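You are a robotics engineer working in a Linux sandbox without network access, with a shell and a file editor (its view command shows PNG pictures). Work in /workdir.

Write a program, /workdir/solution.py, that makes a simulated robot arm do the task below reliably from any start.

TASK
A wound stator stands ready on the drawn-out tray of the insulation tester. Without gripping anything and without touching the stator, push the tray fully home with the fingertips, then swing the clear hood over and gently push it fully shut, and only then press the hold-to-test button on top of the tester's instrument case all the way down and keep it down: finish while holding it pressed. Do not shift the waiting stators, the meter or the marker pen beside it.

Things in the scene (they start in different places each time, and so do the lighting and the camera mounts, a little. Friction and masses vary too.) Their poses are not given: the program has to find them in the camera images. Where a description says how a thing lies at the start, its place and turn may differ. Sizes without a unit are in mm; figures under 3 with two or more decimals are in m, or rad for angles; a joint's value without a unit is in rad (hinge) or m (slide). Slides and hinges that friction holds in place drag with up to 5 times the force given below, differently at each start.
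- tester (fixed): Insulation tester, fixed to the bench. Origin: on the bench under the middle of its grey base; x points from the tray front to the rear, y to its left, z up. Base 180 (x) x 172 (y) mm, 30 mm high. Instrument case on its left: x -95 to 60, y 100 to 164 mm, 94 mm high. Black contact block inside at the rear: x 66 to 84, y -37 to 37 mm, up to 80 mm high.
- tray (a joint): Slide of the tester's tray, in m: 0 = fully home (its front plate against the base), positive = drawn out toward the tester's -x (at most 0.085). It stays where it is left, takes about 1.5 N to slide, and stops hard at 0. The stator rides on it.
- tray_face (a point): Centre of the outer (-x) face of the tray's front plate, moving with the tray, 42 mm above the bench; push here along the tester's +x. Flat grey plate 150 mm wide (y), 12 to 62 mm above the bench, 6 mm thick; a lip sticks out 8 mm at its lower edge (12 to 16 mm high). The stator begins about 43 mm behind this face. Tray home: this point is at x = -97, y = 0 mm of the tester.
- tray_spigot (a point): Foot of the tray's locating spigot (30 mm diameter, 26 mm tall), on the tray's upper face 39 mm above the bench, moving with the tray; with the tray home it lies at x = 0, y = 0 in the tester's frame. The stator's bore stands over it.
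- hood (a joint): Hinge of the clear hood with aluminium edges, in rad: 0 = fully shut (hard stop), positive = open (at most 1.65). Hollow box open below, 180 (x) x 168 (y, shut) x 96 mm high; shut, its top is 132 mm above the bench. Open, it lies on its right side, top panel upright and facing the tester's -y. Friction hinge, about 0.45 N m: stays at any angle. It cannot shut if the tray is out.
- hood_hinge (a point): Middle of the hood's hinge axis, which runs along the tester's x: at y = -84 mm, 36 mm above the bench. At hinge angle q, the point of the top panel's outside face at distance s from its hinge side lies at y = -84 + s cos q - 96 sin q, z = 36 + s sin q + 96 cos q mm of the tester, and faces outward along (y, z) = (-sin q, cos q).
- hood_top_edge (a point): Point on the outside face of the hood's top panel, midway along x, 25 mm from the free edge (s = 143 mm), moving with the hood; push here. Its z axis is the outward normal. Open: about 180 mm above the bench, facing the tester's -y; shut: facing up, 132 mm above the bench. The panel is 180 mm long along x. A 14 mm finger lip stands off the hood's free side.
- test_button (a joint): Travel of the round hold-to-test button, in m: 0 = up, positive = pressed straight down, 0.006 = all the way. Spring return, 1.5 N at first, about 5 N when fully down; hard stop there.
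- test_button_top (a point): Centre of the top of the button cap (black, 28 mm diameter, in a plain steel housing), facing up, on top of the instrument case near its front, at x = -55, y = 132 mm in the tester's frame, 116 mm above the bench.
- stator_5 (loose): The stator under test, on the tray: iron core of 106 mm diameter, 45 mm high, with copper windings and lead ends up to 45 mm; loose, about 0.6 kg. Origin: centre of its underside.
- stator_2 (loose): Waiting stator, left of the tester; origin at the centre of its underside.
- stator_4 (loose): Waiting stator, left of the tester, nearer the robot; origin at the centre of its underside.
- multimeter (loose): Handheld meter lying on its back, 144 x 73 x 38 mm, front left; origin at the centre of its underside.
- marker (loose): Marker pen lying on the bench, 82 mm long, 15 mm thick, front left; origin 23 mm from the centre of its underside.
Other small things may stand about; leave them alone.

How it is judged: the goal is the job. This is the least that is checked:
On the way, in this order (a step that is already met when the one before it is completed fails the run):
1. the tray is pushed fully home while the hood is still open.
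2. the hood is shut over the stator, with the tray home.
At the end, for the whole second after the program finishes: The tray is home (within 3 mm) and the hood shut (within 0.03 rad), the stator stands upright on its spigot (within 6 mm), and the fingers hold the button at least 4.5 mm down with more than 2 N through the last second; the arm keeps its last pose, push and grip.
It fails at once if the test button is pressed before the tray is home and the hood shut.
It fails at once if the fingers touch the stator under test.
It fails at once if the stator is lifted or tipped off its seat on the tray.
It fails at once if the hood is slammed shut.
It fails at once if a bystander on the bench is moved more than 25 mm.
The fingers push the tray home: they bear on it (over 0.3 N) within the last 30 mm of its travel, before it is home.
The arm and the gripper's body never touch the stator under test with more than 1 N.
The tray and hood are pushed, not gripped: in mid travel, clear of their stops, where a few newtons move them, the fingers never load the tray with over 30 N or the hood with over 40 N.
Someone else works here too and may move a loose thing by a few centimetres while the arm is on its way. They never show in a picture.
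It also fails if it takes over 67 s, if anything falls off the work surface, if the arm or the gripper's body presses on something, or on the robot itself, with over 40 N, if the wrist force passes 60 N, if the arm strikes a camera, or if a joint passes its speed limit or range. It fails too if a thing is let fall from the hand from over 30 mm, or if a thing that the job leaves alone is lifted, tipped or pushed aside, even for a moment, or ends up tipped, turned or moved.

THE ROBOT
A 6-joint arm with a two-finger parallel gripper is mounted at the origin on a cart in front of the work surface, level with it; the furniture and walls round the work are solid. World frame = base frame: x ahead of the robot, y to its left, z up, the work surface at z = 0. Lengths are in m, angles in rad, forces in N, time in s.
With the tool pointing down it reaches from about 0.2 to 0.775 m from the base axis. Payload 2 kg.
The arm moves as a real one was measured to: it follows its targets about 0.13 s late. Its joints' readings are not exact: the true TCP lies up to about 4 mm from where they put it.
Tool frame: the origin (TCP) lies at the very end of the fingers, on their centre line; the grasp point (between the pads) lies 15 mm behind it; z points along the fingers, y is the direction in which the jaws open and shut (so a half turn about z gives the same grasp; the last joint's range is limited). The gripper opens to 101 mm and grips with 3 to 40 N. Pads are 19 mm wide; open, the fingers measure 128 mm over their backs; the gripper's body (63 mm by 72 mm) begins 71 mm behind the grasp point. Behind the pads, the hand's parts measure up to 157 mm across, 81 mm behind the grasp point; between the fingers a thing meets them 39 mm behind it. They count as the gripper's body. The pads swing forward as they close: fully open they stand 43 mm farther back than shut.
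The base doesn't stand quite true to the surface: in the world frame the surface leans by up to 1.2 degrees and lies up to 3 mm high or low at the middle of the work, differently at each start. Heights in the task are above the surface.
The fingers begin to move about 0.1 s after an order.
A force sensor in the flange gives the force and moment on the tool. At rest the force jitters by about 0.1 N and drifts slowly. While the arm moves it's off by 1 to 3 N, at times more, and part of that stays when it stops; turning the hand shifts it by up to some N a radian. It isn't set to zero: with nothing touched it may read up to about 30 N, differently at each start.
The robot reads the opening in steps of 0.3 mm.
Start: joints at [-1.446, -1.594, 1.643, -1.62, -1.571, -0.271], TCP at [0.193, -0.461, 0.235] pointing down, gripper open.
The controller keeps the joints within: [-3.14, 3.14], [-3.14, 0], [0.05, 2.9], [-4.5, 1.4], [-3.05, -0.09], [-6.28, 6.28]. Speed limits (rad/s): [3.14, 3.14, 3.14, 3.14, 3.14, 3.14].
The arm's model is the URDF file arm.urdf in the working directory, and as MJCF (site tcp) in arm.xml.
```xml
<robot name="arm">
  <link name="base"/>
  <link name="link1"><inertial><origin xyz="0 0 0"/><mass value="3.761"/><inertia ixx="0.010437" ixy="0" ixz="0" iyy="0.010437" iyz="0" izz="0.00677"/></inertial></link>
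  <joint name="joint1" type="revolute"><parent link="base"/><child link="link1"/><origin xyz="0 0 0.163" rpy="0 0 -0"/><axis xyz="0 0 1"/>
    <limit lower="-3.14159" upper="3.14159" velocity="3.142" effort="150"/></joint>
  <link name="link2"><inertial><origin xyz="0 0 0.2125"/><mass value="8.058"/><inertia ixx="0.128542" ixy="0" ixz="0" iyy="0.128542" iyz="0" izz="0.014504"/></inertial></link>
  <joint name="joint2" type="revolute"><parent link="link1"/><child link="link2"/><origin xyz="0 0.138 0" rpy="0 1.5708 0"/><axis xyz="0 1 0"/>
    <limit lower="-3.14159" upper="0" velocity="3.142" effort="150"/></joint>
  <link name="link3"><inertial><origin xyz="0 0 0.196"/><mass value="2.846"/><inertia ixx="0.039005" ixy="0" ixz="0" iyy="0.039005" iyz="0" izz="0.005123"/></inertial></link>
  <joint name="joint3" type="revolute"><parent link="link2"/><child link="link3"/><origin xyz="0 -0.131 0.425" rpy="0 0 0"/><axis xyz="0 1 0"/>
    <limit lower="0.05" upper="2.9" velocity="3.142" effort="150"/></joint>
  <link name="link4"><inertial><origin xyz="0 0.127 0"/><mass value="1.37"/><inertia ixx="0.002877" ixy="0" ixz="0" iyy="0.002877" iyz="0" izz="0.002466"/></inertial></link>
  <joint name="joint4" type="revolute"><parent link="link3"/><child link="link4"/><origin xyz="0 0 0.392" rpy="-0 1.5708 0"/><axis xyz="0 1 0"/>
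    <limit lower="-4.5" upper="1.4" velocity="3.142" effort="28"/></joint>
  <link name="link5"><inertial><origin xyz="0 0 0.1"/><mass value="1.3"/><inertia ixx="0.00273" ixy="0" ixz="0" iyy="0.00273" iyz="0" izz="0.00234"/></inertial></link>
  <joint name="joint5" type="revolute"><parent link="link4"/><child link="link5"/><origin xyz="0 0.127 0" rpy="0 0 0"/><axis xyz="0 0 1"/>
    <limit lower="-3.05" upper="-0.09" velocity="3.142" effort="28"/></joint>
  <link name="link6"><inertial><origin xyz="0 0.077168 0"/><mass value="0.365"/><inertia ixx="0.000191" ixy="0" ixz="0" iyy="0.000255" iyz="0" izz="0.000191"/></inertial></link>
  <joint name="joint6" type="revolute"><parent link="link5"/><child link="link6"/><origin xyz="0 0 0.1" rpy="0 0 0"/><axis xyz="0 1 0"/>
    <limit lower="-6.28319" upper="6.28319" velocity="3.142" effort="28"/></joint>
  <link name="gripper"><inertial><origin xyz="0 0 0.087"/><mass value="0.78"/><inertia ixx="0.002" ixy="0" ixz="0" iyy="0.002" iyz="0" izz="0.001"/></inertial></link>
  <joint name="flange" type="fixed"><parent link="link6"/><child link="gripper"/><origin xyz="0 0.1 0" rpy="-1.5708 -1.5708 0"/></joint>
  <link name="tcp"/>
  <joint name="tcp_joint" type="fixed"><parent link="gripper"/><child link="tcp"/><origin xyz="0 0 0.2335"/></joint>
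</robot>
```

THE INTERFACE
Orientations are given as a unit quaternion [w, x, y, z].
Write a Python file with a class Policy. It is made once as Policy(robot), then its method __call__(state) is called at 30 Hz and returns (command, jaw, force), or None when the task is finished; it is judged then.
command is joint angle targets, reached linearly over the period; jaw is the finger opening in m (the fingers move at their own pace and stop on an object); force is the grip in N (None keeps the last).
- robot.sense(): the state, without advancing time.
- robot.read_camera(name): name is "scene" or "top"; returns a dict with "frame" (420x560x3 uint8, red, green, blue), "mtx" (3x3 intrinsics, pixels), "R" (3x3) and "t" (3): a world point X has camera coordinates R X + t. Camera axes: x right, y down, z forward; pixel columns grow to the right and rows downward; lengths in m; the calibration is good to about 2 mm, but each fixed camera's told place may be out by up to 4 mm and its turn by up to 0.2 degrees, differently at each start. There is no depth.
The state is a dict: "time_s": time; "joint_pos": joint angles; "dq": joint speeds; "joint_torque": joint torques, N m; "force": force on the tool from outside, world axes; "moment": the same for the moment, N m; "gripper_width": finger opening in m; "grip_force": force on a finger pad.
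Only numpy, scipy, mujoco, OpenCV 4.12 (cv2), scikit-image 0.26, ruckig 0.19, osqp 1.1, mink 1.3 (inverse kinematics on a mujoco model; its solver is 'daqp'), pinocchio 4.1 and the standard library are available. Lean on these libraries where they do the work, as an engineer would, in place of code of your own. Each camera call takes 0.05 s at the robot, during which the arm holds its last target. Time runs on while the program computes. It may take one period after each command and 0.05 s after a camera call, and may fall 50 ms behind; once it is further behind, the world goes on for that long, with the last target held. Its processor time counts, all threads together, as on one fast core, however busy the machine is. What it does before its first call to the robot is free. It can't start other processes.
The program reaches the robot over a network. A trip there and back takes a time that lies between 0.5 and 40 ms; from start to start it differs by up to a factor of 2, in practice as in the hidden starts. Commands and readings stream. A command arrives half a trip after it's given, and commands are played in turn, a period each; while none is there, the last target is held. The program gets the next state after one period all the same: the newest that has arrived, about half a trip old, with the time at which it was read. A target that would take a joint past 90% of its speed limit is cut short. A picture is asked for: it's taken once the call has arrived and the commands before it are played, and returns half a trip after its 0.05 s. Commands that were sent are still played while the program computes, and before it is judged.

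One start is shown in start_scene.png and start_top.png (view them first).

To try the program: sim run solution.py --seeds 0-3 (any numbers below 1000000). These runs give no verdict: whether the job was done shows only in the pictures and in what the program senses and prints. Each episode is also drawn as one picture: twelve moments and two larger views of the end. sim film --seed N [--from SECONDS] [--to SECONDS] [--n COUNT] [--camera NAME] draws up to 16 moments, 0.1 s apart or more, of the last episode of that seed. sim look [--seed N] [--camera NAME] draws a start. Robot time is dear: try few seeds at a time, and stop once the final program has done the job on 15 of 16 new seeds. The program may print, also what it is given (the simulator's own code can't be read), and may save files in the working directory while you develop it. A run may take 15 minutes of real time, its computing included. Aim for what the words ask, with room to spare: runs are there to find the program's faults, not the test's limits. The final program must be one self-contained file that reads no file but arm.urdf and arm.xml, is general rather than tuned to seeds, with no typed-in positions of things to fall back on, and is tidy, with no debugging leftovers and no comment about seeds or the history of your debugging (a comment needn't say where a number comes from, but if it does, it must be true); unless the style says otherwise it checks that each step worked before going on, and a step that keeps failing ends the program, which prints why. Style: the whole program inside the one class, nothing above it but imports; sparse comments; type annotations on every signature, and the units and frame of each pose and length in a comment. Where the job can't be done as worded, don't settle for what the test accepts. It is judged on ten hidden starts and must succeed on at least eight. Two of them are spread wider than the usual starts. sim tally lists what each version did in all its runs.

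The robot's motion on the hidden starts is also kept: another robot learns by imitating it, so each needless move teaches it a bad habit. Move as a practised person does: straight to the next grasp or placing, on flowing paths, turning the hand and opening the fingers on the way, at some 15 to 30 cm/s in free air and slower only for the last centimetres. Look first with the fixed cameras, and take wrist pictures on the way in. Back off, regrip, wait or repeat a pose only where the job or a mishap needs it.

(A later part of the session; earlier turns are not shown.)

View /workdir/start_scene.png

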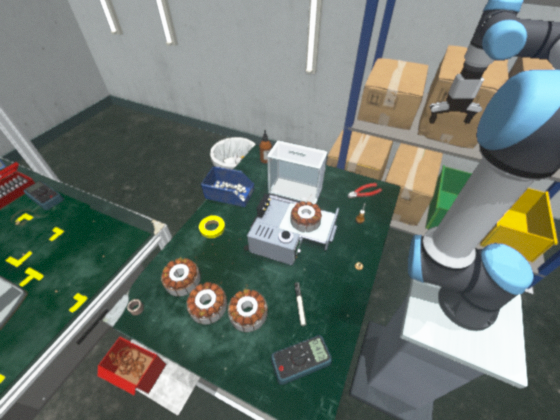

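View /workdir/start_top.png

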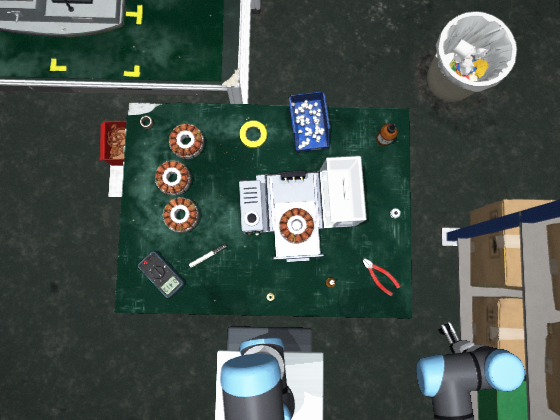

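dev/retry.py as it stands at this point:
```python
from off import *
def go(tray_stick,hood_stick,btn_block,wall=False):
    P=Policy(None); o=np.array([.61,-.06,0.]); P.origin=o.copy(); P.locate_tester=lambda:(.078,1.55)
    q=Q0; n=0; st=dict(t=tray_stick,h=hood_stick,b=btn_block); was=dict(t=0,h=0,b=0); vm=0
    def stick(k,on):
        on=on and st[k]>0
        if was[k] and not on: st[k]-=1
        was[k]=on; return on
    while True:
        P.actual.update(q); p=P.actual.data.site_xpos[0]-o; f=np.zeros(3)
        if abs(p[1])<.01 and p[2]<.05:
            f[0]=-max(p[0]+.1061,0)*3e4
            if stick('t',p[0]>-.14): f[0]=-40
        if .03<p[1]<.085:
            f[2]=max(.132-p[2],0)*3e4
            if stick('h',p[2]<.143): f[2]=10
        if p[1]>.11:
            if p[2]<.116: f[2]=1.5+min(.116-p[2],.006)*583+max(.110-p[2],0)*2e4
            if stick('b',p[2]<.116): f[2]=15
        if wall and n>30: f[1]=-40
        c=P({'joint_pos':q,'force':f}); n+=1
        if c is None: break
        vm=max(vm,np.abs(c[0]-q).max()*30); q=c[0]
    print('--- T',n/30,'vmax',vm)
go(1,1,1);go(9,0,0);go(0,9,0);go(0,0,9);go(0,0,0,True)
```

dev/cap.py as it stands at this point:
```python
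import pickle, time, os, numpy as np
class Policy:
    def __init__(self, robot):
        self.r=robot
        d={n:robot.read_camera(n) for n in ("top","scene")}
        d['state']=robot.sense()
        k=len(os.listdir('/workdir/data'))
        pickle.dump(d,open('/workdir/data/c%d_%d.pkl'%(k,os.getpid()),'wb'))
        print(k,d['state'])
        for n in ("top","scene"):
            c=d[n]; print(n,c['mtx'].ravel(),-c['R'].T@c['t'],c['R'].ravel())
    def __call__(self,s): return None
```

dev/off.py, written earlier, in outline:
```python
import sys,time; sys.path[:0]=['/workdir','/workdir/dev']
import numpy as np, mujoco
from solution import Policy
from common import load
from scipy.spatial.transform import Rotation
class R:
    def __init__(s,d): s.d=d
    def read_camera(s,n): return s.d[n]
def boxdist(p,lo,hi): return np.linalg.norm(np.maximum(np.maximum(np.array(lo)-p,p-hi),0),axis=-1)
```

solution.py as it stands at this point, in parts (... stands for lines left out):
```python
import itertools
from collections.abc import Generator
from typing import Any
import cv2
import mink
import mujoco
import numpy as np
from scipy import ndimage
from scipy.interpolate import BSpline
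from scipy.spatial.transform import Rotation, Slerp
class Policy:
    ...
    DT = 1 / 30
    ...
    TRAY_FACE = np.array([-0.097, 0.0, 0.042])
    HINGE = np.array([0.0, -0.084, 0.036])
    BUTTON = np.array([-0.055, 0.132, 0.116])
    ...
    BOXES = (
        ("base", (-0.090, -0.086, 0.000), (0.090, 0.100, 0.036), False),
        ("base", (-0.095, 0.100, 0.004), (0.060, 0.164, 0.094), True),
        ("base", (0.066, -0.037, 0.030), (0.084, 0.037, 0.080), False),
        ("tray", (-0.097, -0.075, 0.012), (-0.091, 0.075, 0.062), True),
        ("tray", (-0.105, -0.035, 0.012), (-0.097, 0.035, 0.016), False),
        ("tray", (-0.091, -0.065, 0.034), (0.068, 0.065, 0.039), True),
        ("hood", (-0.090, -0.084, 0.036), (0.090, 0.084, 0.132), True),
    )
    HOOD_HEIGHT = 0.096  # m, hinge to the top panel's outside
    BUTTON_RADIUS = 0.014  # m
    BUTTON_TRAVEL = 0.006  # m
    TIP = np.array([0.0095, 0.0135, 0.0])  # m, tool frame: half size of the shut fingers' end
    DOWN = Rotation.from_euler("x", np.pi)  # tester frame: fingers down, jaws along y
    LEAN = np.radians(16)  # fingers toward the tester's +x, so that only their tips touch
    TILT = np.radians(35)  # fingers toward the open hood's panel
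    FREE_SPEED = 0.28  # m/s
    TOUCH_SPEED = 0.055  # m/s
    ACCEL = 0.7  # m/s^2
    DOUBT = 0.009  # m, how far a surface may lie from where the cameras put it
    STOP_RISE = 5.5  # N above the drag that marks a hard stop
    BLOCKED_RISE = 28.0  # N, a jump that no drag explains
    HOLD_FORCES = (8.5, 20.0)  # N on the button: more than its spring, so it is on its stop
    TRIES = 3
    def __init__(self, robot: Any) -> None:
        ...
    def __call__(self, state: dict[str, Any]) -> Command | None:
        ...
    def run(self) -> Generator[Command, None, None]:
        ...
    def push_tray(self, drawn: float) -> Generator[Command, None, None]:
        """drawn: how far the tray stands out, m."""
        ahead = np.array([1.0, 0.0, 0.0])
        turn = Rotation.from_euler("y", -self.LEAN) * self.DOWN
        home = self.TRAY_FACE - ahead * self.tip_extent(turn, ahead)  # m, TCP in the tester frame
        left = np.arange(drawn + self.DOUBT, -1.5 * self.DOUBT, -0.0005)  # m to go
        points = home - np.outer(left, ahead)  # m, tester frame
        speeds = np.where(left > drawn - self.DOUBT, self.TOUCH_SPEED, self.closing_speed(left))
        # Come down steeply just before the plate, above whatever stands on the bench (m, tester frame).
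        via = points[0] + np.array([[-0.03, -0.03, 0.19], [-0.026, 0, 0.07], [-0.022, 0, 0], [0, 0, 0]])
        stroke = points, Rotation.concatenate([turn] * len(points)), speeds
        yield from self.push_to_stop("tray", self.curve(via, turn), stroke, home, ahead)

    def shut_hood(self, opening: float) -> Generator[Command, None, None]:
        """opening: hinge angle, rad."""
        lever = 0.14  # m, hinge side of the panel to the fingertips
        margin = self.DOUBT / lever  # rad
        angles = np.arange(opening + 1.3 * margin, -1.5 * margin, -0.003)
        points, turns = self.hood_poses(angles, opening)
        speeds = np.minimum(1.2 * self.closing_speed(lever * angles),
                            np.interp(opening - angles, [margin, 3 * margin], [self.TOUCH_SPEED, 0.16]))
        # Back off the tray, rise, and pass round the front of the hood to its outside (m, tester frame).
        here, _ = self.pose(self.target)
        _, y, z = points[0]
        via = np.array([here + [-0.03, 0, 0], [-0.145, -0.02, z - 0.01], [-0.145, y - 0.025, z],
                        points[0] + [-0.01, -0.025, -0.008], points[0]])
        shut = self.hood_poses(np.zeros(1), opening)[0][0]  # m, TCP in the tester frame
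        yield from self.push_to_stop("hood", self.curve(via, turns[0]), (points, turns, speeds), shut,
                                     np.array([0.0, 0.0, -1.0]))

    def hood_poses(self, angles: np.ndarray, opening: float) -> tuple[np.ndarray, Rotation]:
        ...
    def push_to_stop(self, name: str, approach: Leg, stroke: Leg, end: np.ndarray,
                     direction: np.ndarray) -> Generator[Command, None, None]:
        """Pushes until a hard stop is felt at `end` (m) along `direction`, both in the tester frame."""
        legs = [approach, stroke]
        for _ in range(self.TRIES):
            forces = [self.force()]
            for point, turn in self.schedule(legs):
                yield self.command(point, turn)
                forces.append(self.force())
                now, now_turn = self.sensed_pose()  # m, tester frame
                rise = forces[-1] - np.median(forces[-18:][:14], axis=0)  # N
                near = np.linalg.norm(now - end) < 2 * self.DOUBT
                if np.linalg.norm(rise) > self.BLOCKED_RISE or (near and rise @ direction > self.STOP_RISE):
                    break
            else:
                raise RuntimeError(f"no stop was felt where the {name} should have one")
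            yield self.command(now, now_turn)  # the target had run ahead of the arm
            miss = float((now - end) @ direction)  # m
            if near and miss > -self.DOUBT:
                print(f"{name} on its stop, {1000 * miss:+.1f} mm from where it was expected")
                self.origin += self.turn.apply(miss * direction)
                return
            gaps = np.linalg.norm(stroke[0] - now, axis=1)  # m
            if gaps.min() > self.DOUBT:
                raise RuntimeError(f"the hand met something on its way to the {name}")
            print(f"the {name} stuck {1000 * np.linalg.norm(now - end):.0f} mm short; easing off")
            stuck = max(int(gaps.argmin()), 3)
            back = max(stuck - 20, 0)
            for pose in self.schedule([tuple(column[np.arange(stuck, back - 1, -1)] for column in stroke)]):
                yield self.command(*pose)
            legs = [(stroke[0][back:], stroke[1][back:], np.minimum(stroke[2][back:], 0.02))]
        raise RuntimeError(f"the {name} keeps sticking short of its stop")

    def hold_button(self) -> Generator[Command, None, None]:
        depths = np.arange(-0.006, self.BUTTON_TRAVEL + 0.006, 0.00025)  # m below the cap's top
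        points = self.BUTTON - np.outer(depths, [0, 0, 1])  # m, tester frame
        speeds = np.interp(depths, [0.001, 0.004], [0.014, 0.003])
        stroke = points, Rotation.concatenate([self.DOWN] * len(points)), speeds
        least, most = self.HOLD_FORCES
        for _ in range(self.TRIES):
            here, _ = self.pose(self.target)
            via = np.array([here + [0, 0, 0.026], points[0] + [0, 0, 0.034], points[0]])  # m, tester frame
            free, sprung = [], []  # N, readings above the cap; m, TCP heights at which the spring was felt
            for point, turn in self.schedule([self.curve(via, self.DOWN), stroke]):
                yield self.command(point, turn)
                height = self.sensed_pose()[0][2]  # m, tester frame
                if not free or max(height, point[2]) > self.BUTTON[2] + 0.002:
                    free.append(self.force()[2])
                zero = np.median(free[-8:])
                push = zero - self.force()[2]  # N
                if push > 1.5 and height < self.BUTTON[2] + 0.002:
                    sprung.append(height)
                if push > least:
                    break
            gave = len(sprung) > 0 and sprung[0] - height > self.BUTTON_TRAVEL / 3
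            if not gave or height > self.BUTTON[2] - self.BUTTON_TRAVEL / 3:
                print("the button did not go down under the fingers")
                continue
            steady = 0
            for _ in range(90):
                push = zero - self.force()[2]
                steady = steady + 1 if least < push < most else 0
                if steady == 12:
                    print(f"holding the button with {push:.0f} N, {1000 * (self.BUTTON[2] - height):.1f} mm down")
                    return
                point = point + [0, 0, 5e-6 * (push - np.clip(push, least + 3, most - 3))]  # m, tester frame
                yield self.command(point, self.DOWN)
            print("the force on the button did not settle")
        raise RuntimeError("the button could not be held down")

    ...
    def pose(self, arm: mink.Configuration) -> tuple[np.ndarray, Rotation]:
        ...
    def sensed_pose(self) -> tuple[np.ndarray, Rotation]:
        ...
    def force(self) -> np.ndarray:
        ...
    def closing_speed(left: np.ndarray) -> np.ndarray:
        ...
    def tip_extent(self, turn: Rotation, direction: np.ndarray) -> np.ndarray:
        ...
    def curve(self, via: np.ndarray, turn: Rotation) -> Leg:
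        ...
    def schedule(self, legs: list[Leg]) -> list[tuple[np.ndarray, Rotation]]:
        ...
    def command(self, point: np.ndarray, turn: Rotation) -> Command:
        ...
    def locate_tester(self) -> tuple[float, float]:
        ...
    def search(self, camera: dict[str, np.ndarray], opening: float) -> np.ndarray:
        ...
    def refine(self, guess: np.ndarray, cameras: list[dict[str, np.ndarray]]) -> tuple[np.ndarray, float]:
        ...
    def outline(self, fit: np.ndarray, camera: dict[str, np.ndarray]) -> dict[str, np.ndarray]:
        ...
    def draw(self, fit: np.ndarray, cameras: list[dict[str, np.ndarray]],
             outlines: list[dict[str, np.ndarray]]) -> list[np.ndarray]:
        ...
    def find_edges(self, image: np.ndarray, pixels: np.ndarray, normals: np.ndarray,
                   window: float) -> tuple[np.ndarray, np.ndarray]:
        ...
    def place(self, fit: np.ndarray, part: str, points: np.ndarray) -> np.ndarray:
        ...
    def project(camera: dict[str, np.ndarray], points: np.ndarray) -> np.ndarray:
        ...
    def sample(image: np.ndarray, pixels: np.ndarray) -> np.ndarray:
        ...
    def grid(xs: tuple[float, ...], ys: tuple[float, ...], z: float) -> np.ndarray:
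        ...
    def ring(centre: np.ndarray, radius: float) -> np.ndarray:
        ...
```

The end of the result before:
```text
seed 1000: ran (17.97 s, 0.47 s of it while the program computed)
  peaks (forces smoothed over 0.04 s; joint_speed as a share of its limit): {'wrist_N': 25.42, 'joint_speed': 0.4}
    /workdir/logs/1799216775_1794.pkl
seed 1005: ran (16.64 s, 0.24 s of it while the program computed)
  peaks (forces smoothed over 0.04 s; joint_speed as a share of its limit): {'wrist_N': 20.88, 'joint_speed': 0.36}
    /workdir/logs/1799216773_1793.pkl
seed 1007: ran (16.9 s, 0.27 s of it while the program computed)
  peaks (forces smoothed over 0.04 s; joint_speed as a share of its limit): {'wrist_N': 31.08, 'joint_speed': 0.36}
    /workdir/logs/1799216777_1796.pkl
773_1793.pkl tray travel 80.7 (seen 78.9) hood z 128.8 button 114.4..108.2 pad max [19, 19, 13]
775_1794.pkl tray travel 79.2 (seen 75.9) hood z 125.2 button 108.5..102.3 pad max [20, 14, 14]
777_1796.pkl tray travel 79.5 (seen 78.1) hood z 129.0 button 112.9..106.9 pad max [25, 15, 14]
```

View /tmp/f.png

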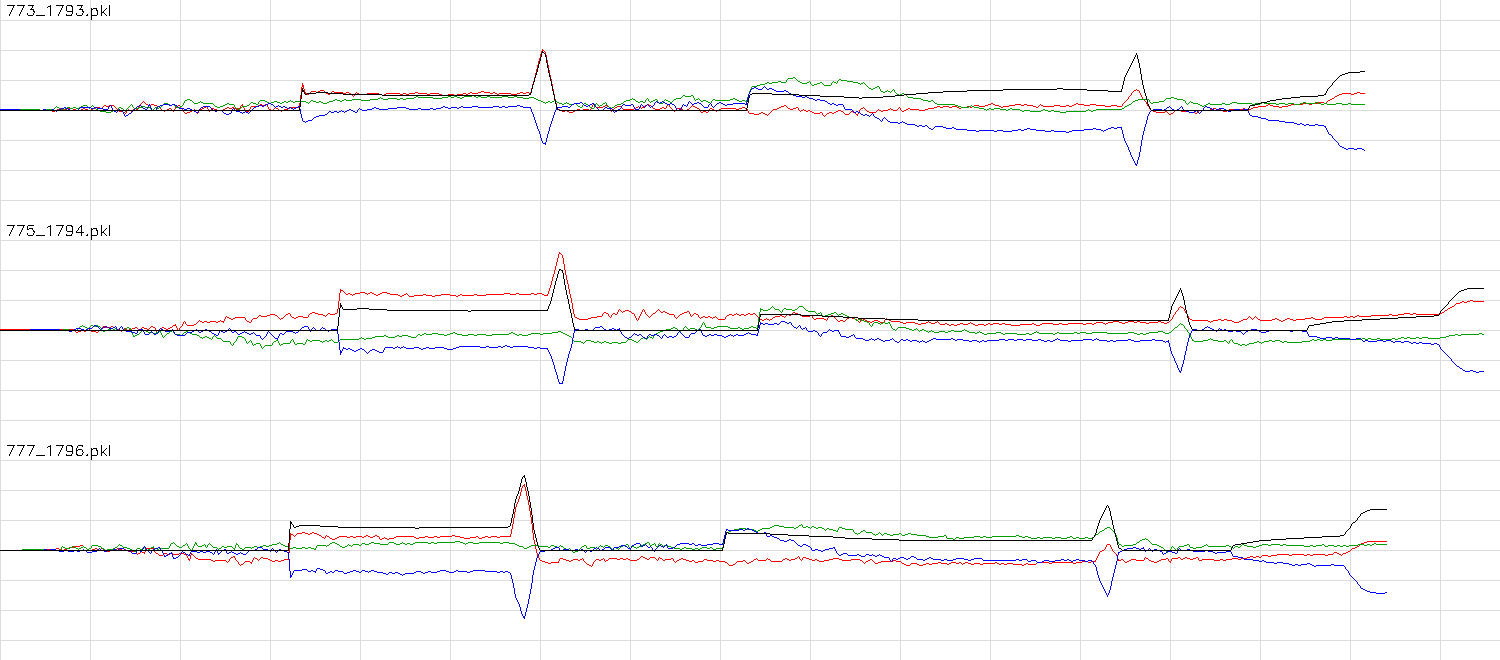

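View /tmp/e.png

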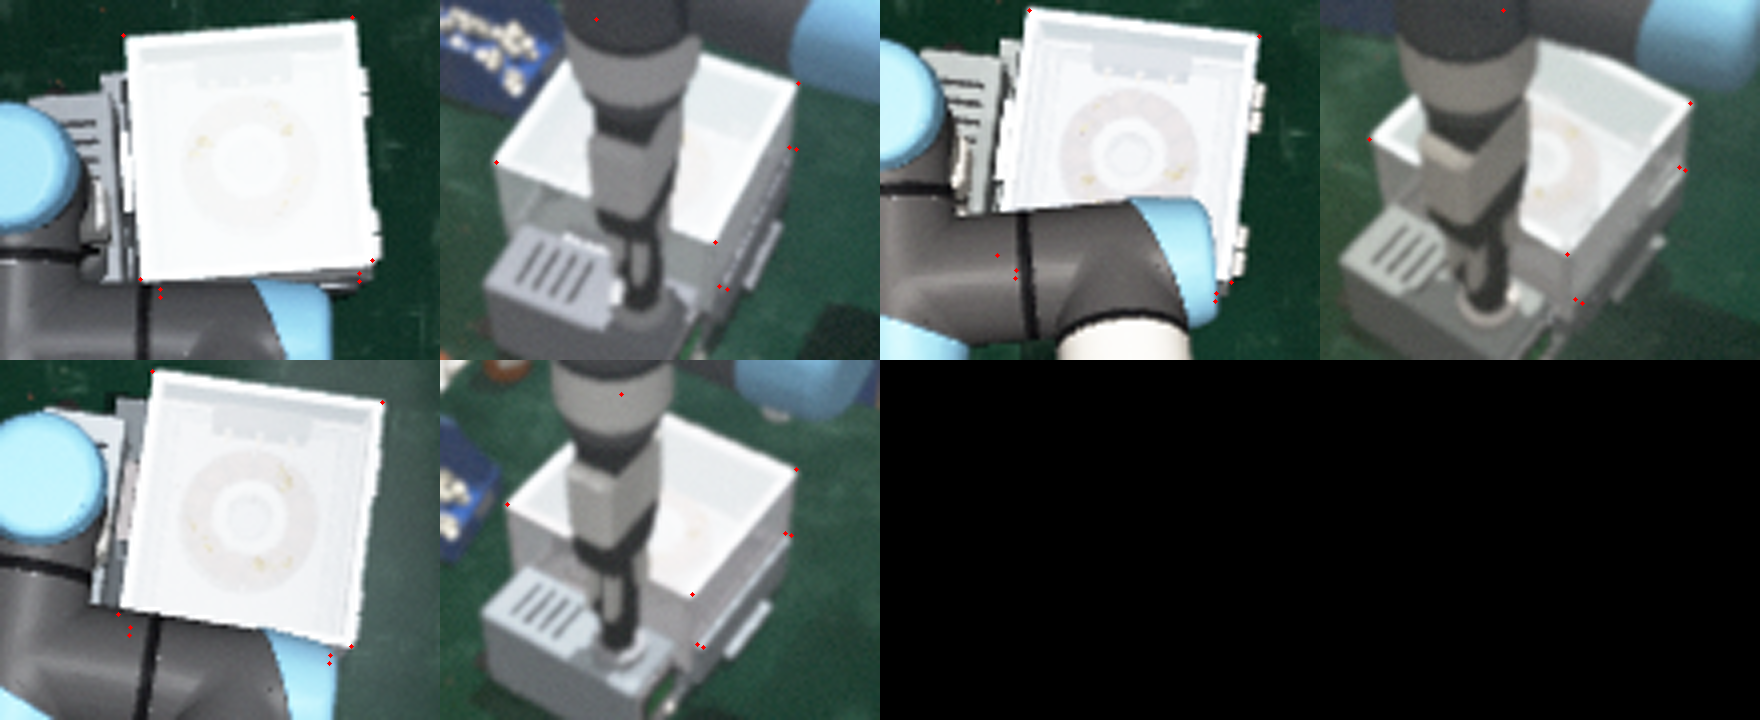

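```bash
cd /workdir; python - <<'E'
s=open('solution.py').read()
s=s.replace("-1.5 * self.DOUBT, -0.0005","-2 * self.DOUBT, -0.0005").replace("-1.5 * margin, -0.003","-2 * margin, -0.003").replace("< 2 * self.DOUBT\n","< 2.5 * self.DOUBT\n")
s=s.replace('''            gave = len(sprung) > 0 and sprung[0] - height > self.BUTTON_TRAVEL / 3
            if not gave or height > self.BUTTON[2] - self.BUTTON_TRAVEL / 3:''','''            travel = sprung[0] - height if sprung else 0.0  # m
            if min(travel, self.BUTTON[2] - height) < self.BUTTON_TRAVEL / 3:''')
s=s.replace('''{push:.0f} N, {1000 * (self.BUTTON[2] - height):.1f} mm down")''','''{push:.0f} N; its spring was felt over {1000 * travel:.1f} mm")''')
s=s.replace("        # Come down steeply just before","        # Come down steeply just before")
open('solution.py','w').write(s)
E
awk 'length>120' solution.py; python dev/retry.py | grep -E "Giving|holding"; sim run solution.py --seeds 2000-2015 | grep -v drawn; ls pics | tail -20
```

```text
holding the button with 11 N; its spring was felt over 6.2 mm
Giving up: the tray keeps sticking short of its stop
Giving up: the hood keeps sticking short of its stop
Giving up: the button could not be held down
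Giving up: the hand met something on its way to the tray
seed 2000: ran (16.01 s, 0.5 s of it while the program computed)
  peaks (forces smoothed over 0.04 s; joint_speed as a share of its limit): {'wrist_N': 19.35, 'joint_speed': 0.39}
  printed:
    tester at [ 0.623 -0.122  0.002] m, turned 0.01 rad; tray 0.078 m, hood 1.46 rad; 86% of its outline matched
    tray on its stop, -1.6 mm from where it was expected
    hood on its stop, +1.3 mm from where it was expected
    holding the button with 14 N; its spring was felt over 5.1 mm
seed 2001: ran (16.73 s, 0.33 s of it while the program computed)
  peaks (forces smoothed over 0.04 s; joint_speed as a share of its limit): {'wrist_N': 18.95, 'joint_speed': 0.4}
  printed:
    tester at [ 0.61  -0.079  0.001] m, turned 0.23 rad; tray 0.081 m, hood 1.47 rad; 84% of its outline matched
    tray on its stop, -0.2 mm from where it was expected
    hood on its stop, +4.7 mm from where it was expected
    holding the button with 14 N; its spring was felt over 5.4 mm
seed 2002: ran (17.33 s, 0.36 s of it while the program computed)
  peaks (forces smoothed over 0.04 s; joint_speed as a share of its limit): {'wrist_N': 14.88, 'joint_speed': 0.35}
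  printed:
    tester at [0.648 0.008 0.003] m, turned -0.17 rad; tray 0.078 m, hood 1.42 rad; 86% of its outline matched
    tray on its stop, +2.6 mm from where it was expected
    hood on its stop, +4.9 mm from where it was expected
    holding the button with 12 N; its spring was felt over 5.5 mm
seed 2003: ran (17.49 s, 0.39 s of it while the program computed)
  peaks (forces smoothed over 0.04 s; joint_speed as a share of its limit): {'wrist_N': 22.48, 'joint_speed': 0.41}
  printed:
    tester at [ 0.601 -0.064  0.   ] m, turned 0.25 rad; tray 0.081 m, hood 1.42 rad; 84% of its outline matched
    tray on its stop, +4.9 mm from where it was expected
    hood on its stop, +5.0 mm from where it was expected
    holding the button with 15 N; its spring was felt over 6.0 mm
seed 2004: ran (17.01 s, 1.53 s of it while the program computed)
  peaks (forces smoothed over 0.04 s; joint_speed as a share of its limit): {'wrist_N': 15.33, 'joint_speed': 0.42}
  printed:
    tester at [ 0.588 -0.078  0.001] m, turned 0.09 rad; tray 0.078 m, hood 1.40 rad; 88% of its outline matched
    tray on its stop, +1.0 mm from where it was expected
    hood on its stop, +1.4 mm from where it was expected
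    holding the button with 14 N; its spring was felt over 5.7 mm
seed 2005: ran (15.9 s, 0.37 s of it while the program computed)
  peaks (forces smoothed over 0.04 s; joint_speed as a share of its limit): {'wrist_N': 21.16, 'joint_speed': 0.4}
  printed:
    tester at [ 0.594 -0.017 -0.002] m, turned 0.20 rad; tray 0.076 m, hood 1.55 rad; 80% of its outline matched
    tray on its stop, +0.8 mm from where it was expected
    hood on its stop, +0.8 mm from where it was expected
    holding the button with 14 N; its spring was felt over 5.5 mm
seed 2006: ran (16.45 s, 0.24 s of it while the program computed)
  peaks (forces smoothed over 0.04 s; joint_speed as a share of its limit): {'wrist_N': 23.63, 'joint_speed': 0.33}
  printed:
    tester at [ 0.632 -0.017 -0.   ] m, turned -0.07 rad; tray 0.076 m, hood 1.63 rad; 84% of its outline matched
    tray on its stop, -2.2 mm from where it was expected
    hood on its stop, +4.3 mm from where it was expected
    holding the button with 12 N; its spring was felt over 5.6 mm
seed 2007: ran (16.58 s, 0.28 s of it while the program computed)
  peaks (forces smoothed over 0.04 s; joint_speed as a share of its limit): {'wrist_N': 22.23, 'joint_speed': 0.36}
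  printed:
    tester at [0.63  0.038 0.001] m, turned 0.08 rad; tray 0.076 m, hood 1.55 rad; 86% of its outline matched
    tray on its stop, +2.2 mm from where it was expected
    hood on its stop, +2.5 mm from where it was expected
    holding the button with 13 N; its spring was felt over 6.0 mm
seed 2008: ran (17.36 s, 0.62 s of it while the program computed)
  peaks (forces smoothed over 0.04 s; joint_speed as a share of its limit): {'wrist_N': 20.25, 'joint_speed': 0.37}
  printed:
    tester at [ 0.618 -0.055 -0.001] m, turned -0.24 rad; tray 0.077 m, hood 1.58 rad; 88% of its outline matched
    tray on its stop, +2.0 mm from where it was expected
    hood on its stop, +3.9 mm from where it was expected
    holding the button with 13 N; its spring was felt over 5.2 mm
seed 2009: ran (16.93 s, 0.23 s of it while the program computed)
  peaks (forces smoothed over 0.04 s; joint_speed as a share of its limit): {'wrist_N': 20.36, 'joint_speed': 0.37}
  printed:
    tester at [0.604 0.028 0.001] m, turned -0.03 rad; tray 0.077 m, hood 1.43 rad; 87% of its outline matched
    tray on its stop, +4.6 mm from where it was expected
    hood on its stop, +2.6 mm from where it was expected
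    holding the button with 14 N; its spring was felt over 5.2 mm
seed 2010: ran (17.5 s, 0.28 s of it while the program computed)
  peaks (forces smoothed over 0.04 s; joint_speed as a share of its limit): {'wrist_N': 18.57, 'joint_speed': 0.36}
  printed:
    tester at [ 0.631 -0.076 -0.001] m, turned -0.13 rad; tray 0.078 m, hood 1.51 rad; 87% of its outline matched
    tray on its stop, +5.7 mm from where it was expected
    hood on its stop, +4.1 mm from where it was expected
    holding the button with 14 N; its spring was felt over 5.6 mm
seed 2011: ran (15.82 s, 0.14 s of it while the program computed)
  peaks (forces smoothed over 0.04 s; joint_speed as a share of its limit): {'wrist_N': 23.41, 'joint_speed': 0.37}
  printed:
    tester at [ 0.618 -0.078  0.   ] m, turned -0.13 rad; tray 0.079 m, hood 1.49 rad; 87% of its outline matched
    tray on its stop, -1.5 mm from where it was expected
    hood on its stop, +3.6 mm from where it was expected
    holding the button with 13 N; its spring was felt over 6.1 mm
seed 2012: ran (17.85 s, 0.33 s of it while the program computed)
  peaks (forces smoothed over 0.04 s; joint_speed as a share of its limit): {'wrist_N': 21.74, 'joint_speed': 0.35}
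  printed:
    tester at [0.628 0.008 0.   ] m, turned -0.10 rad; tray 0.079 m, hood 1.59 rad; 87% of its outline matched
    tray on its stop, +3.5 mm from where it was expected
    hood on its stop, +4.3 mm from where it was expected
    holding the button with 13 N; its spring was felt over 5.7 mm
seed 2013: ran (14.73 s, 0.43 s of it while the program computed)
  peaks (forces smoothed over 0.04 s; joint_speed as a share of its limit): {'wrist_N': 15.91, 'joint_speed': 0.4}
  printed:
    tester at [ 0.609 -0.154  0.001] m, turned 0.22 rad; tray 0.084 m, hood 1.53 rad; 84% of its outline matched
    tray on its stop, -3.5 mm from where it was expected
    hood on its stop, +0.1 mm from where it was expected
    holding the button with 14 N; its spring was felt over 5.9 mm
seed 2014: ran (16.33 s, 0.27 s of it while the program computed)
  peaks (forces smoothed over 0.04 s; joint_speed as a share of its limit): {'wrist_N': 22.89, 'joint_speed': 0.35}
  printed:
    tester at [ 0.626 -0.048  0.   ] m, turned 0.02 rad; tray 0.078 m, hood 1.65 rad; 85% of its outline matched
    tray on its stop, +1.1 mm from where it was expected
    hood on its stop, +2.7 mm from where it was expected
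    holding the button with 14 N; its spring was felt over 5.7 mm
seed 2015: ran (16.81 s, 0.47 s of it while the program computed)
  peaks (forces smoothed over 0.04 s; joint_speed as a share of its limit): {'wrist_N': 18.13, 'joint_speed': 0.41}
  printed:
    tester at [ 0.589 -0.098  0.002] m, turned 0.24 rad; tray 0.081 m, hood 1.41 rad; 84% of its outline matched
    tray on its stop, +0.4 mm from where it was expected
    hood on its stop, +5.1 mm from where it was expected
    holding the button with 15 N; its spring was felt over 5.3 mm
16 run
film_33_1000.png
film_33_1005.png
film_33_1007.png
film_49_2000.png
film_49_2001.png
film_49_2002.png
film_49_2003.png
film_49_2004.png
film_49_2005.png
film_49_2006.png
film_49_2007.png
film_49_2008.png
film_49_2009.png
film_49_2010.png
film_49_2011.png
film_49_2012.png
film_49_2013.png
film_49_2014.png
film_49_2015.png
look_1.png
```

```bash
cd /workdir; python -c "
import cv2,numpy as np,glob
A=[];B=[]
for f in sorted(glob.glob('pics/film_49_*.png')):
  im=cv2.imread(f)
  a=np.hstack([im[780:1020,130:460],im[800:1040,770:1020]]); cv2.putText(a,f[-8:-4],(3,235),0,.6,(0,255,255),2); A.append(a)
  s,e=im[0:225,0:300],im[450:675,900:1200]
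  d=cv2.absdiff(s,e).max(2); o=e.copy(); o[d>40]=(255,0,255); B.append(cv2.resize(o[50:225,50:230],None,fx=2.4,fy=2.4))
A+= [A[0]*0]*2
cv2.imwrite('/tmp/a.png',np.vstack([np.hstack(A[i:i+3]) for i in range(0,18,3)]))
cv2.imwrite('/tmp/b.png',np.vstack([np.hstack(B[i:i+4]) for i in range(0,16,4)]))"; sim film --seed 2004 --from 0 --to 16 --n 16; sim tally
```

View /tmp/a.png

View /tmp/b.png

```text
picture: /workdir/pics/part_0_2004.png
version 1, dev/cap.py: 16 runs, on seeds 0-15; peak wrist force 0 N, highest fall 0 mm, largest shift of a thing to be left alone 0 mm
version 2, dev/try.py: 1 runs, on seeds 0; peak wrist force 31 N, highest fall 0 mm, largest shift of a thing to be left alone 0 mm
version 3, dev/try.py: 4 runs, on seeds 1-4; peak wrist force 21 N, highest fall 0 mm, largest shift of a thing to be left alone 0 mm
version 4, dev/far.py: 1 runs, on seeds 0; peak wrist force 27 N, highest fall 0 mm, largest shift of a thing to be left alone 0 mm
version 5, solution.py: 8 runs, on seeds 1000-1007; peak wrist force 31 N, highest fall 0 mm, largest shift of a thing to be left alone 0 mm
version 6, dev/try.py: 3 runs, on seeds 1000,1005,1007; peak wrist force 31 N, highest fall 0 mm, largest shift of a thing to be left alone 0 mm
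version 7, solution.py as it stands: 16 runs, on seeds 2000-2015; peak wrist force 24 N, highest fall 0 mm, largest shift of a thing to be left alone 0 mm
```

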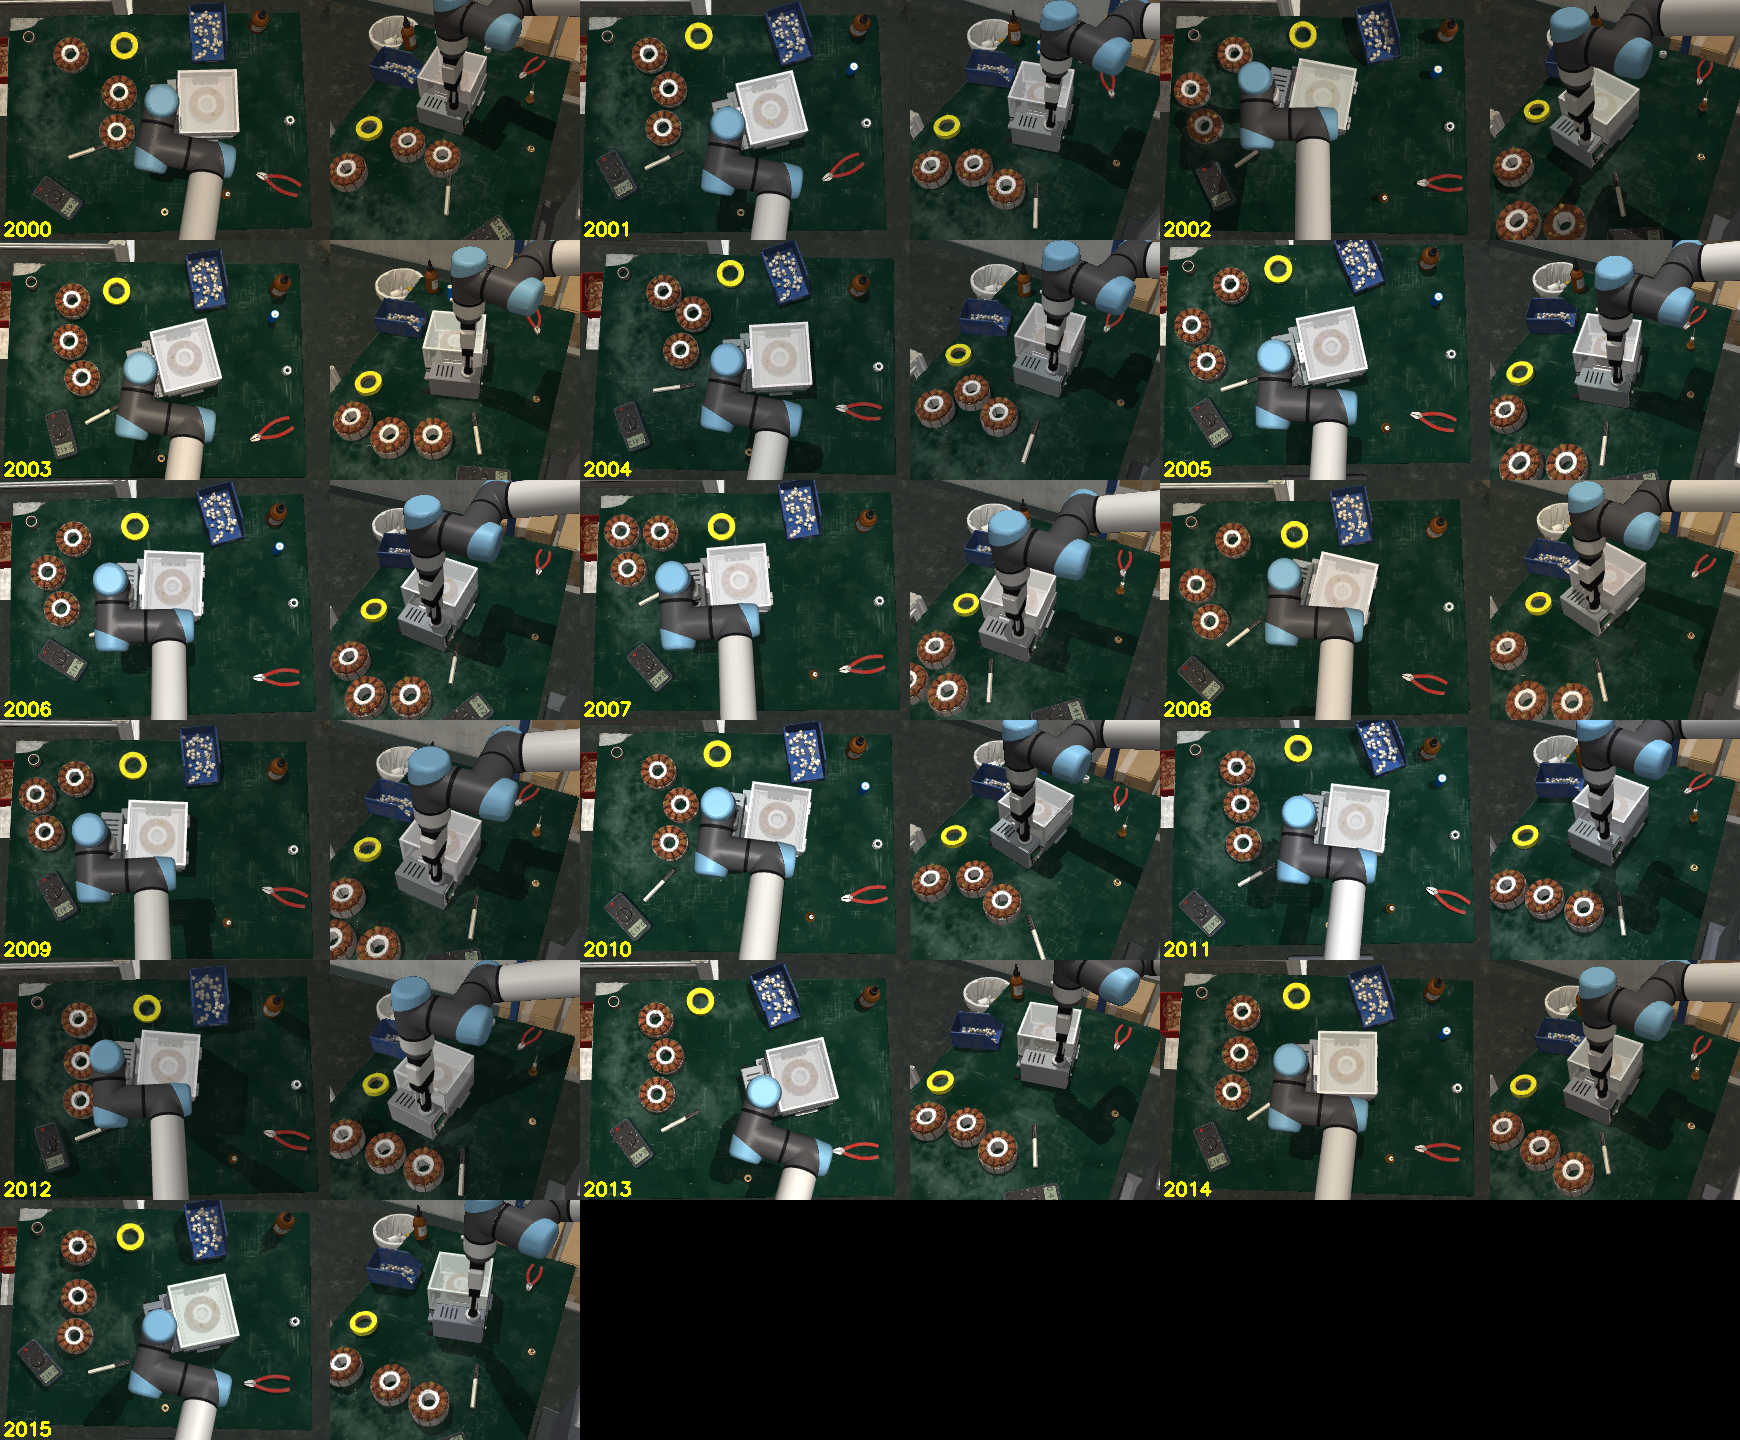

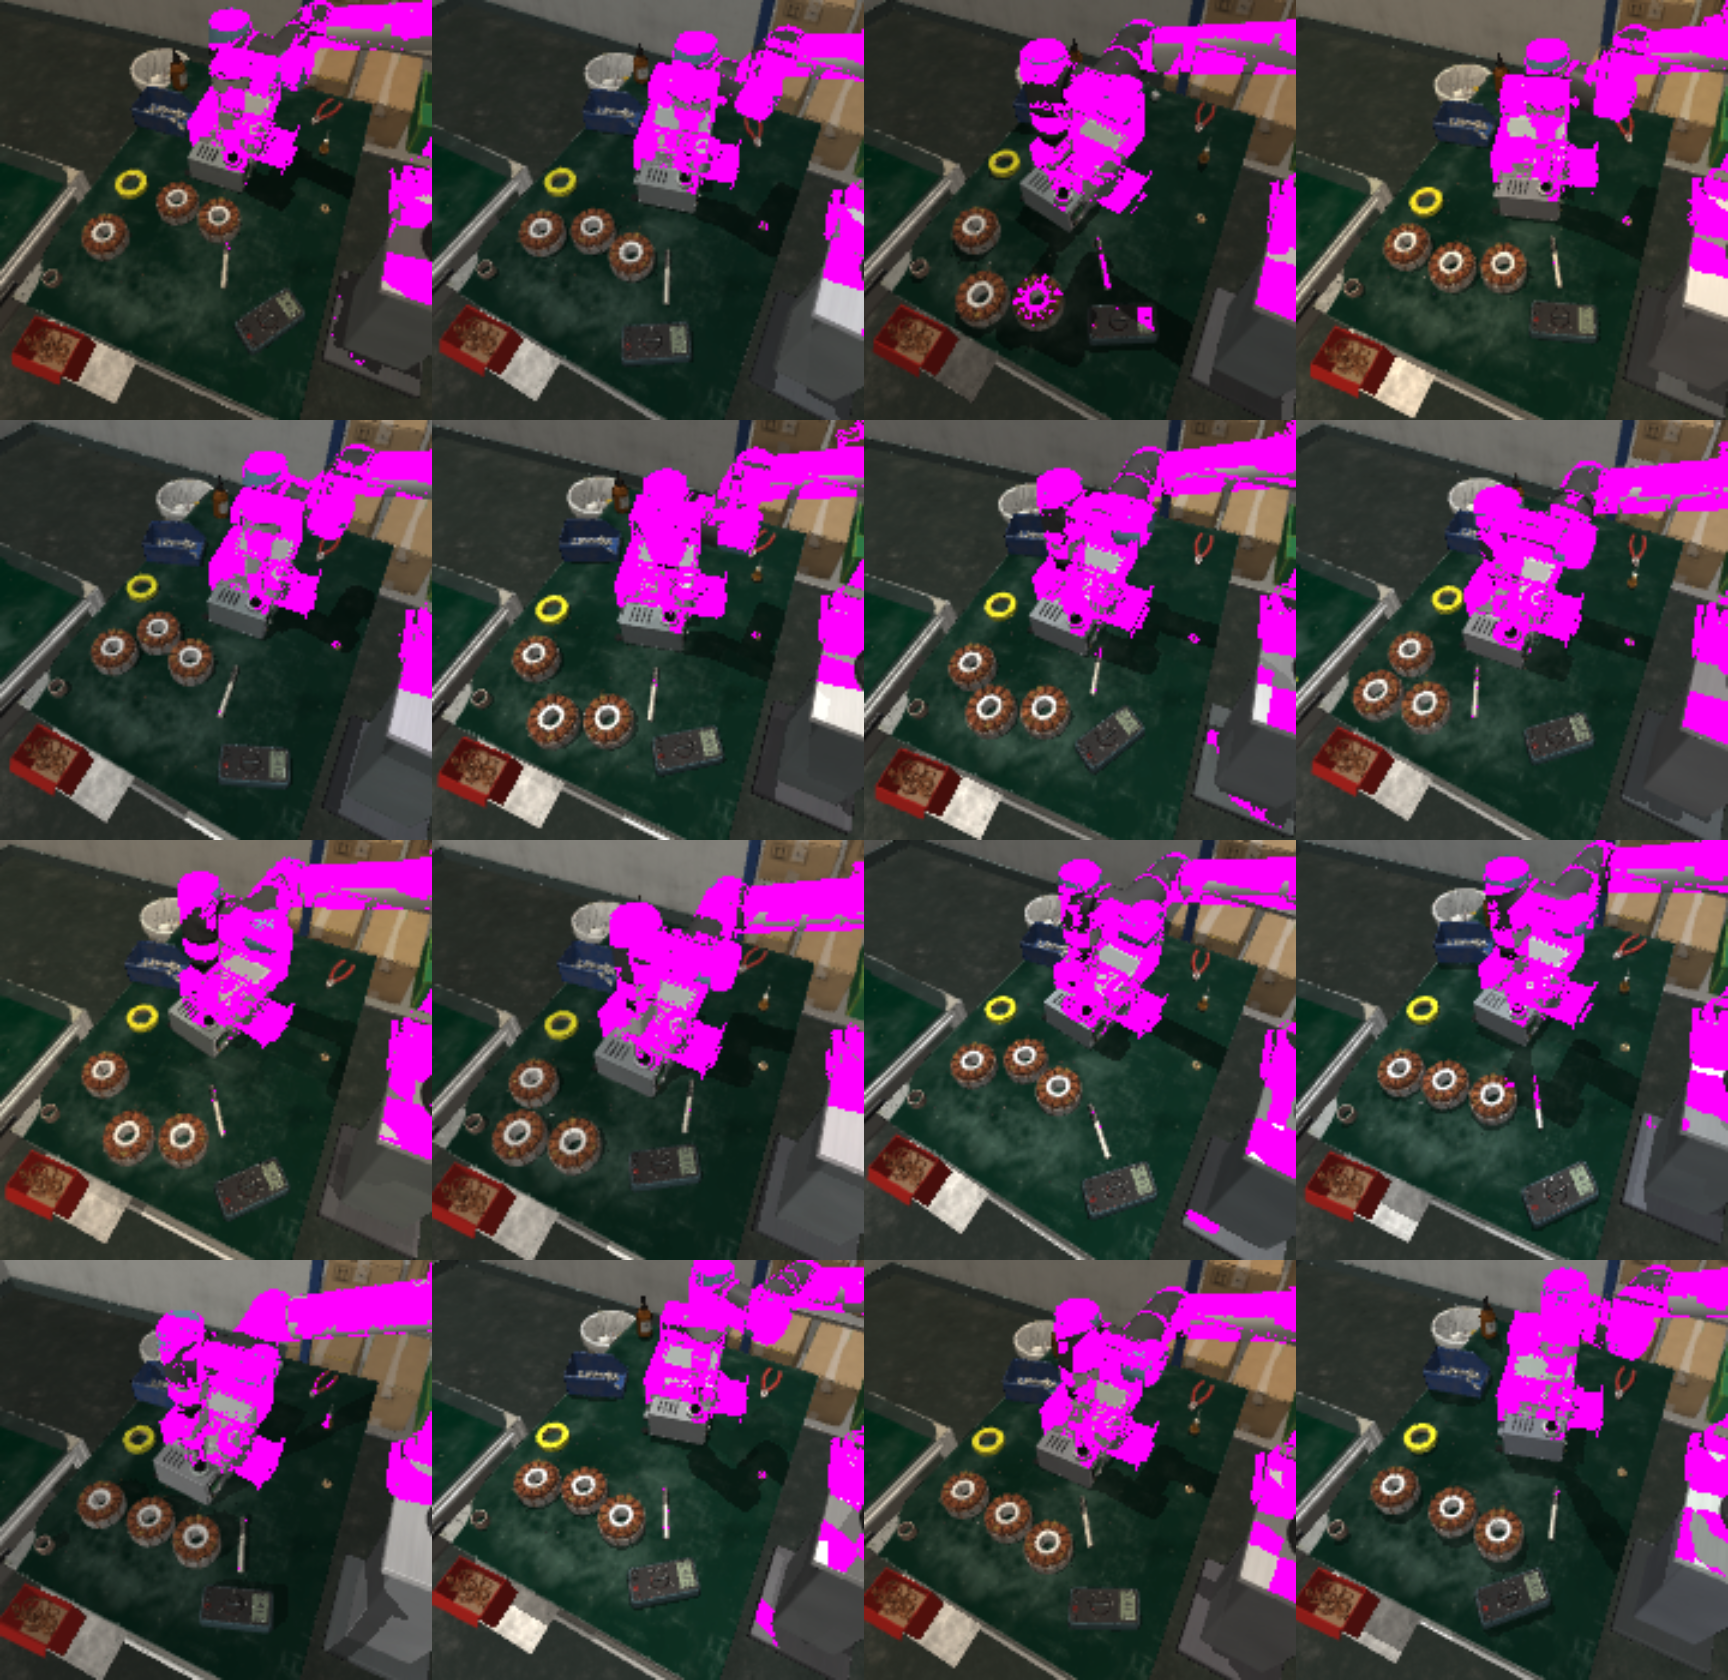

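View /workdir/pics/part_0_2004.png

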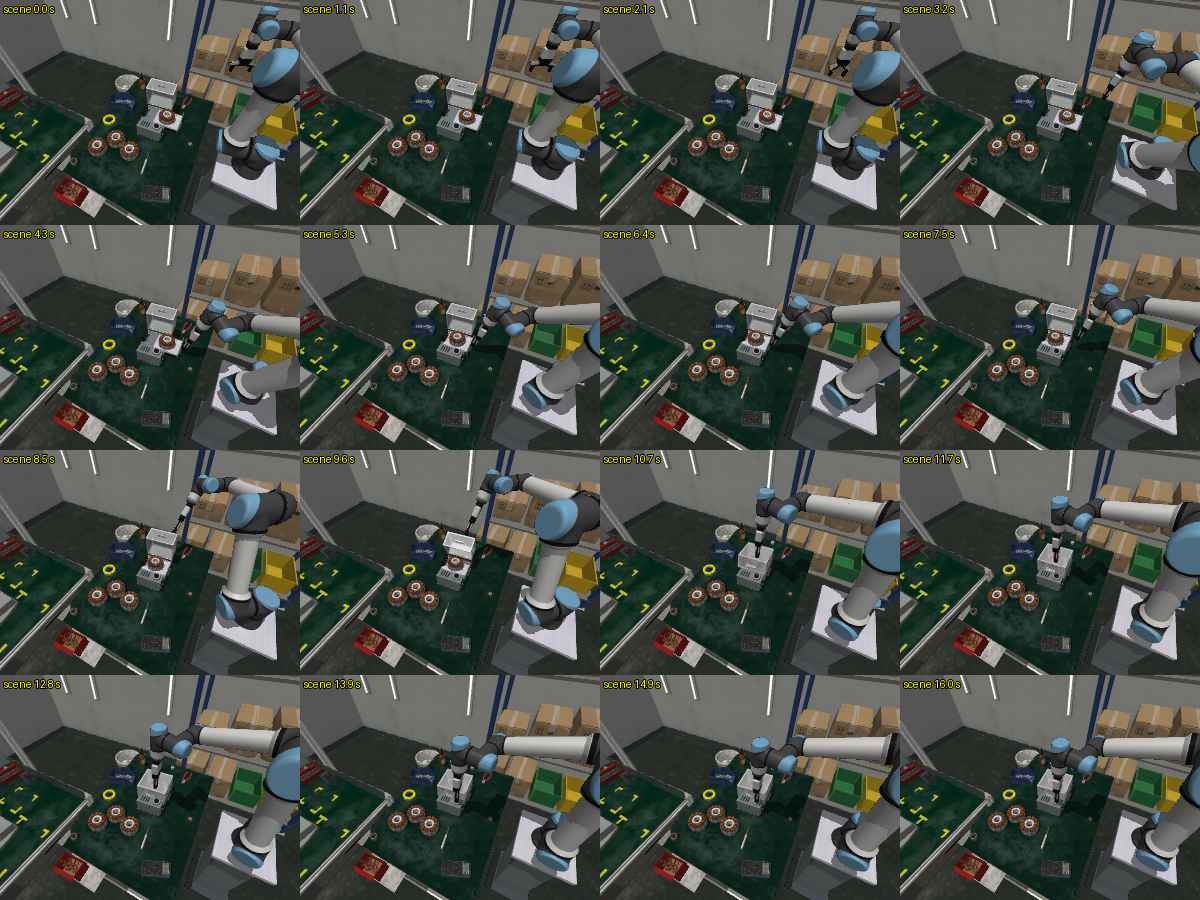

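```bash
cd /workdir; sim run dev/cap.py --seeds 2004 | head -1; cat > dev/one.py <<'E'
from off import *
d=load()[-1]; P=Policy(None)
for o in (1.48,1.25,1.6,1.0):
    t=time.process_time(); f,m=P.refine(P.search(d['top'],o),[d['top'],d['scene']]); print(o,f[:8],round(m,2),round(time.process_time()-t,2))
E
python dev/one.py; sim tally | tail -2
```

```text
seed 2004: ran (1.46 s)
1.48 [ 0.588 -0.078  0.001  0.001  0.003  0.086  0.078  1.399] 0.88 0.62
1.25 [ 0.588 -0.078  0.001  0.001  0.003  0.086  0.078  1.399] 0.88 0.49
1.6 [ 0.588 -0.078  0.001  0.001  0.003  0.086  0.078  1.399] 0.88 0.37
1.0 [ 0.588 -0.079  0.001 -0.001 -0.     0.079  0.078  1.216] 0.77 0.32
version 6, dev/try.py: 3 runs, on seeds 1000,1005,1007; peak wrist force 31 N, highest fall 0 mm, largest shift of a thing to be left alone 0 mm
version 7, solution.py as it stands: 16 runs, on seeds 2000-2015; peak wrist force 24 N, highest fall 0 mm, largest shift of a thing to be left alone 0 mm
```

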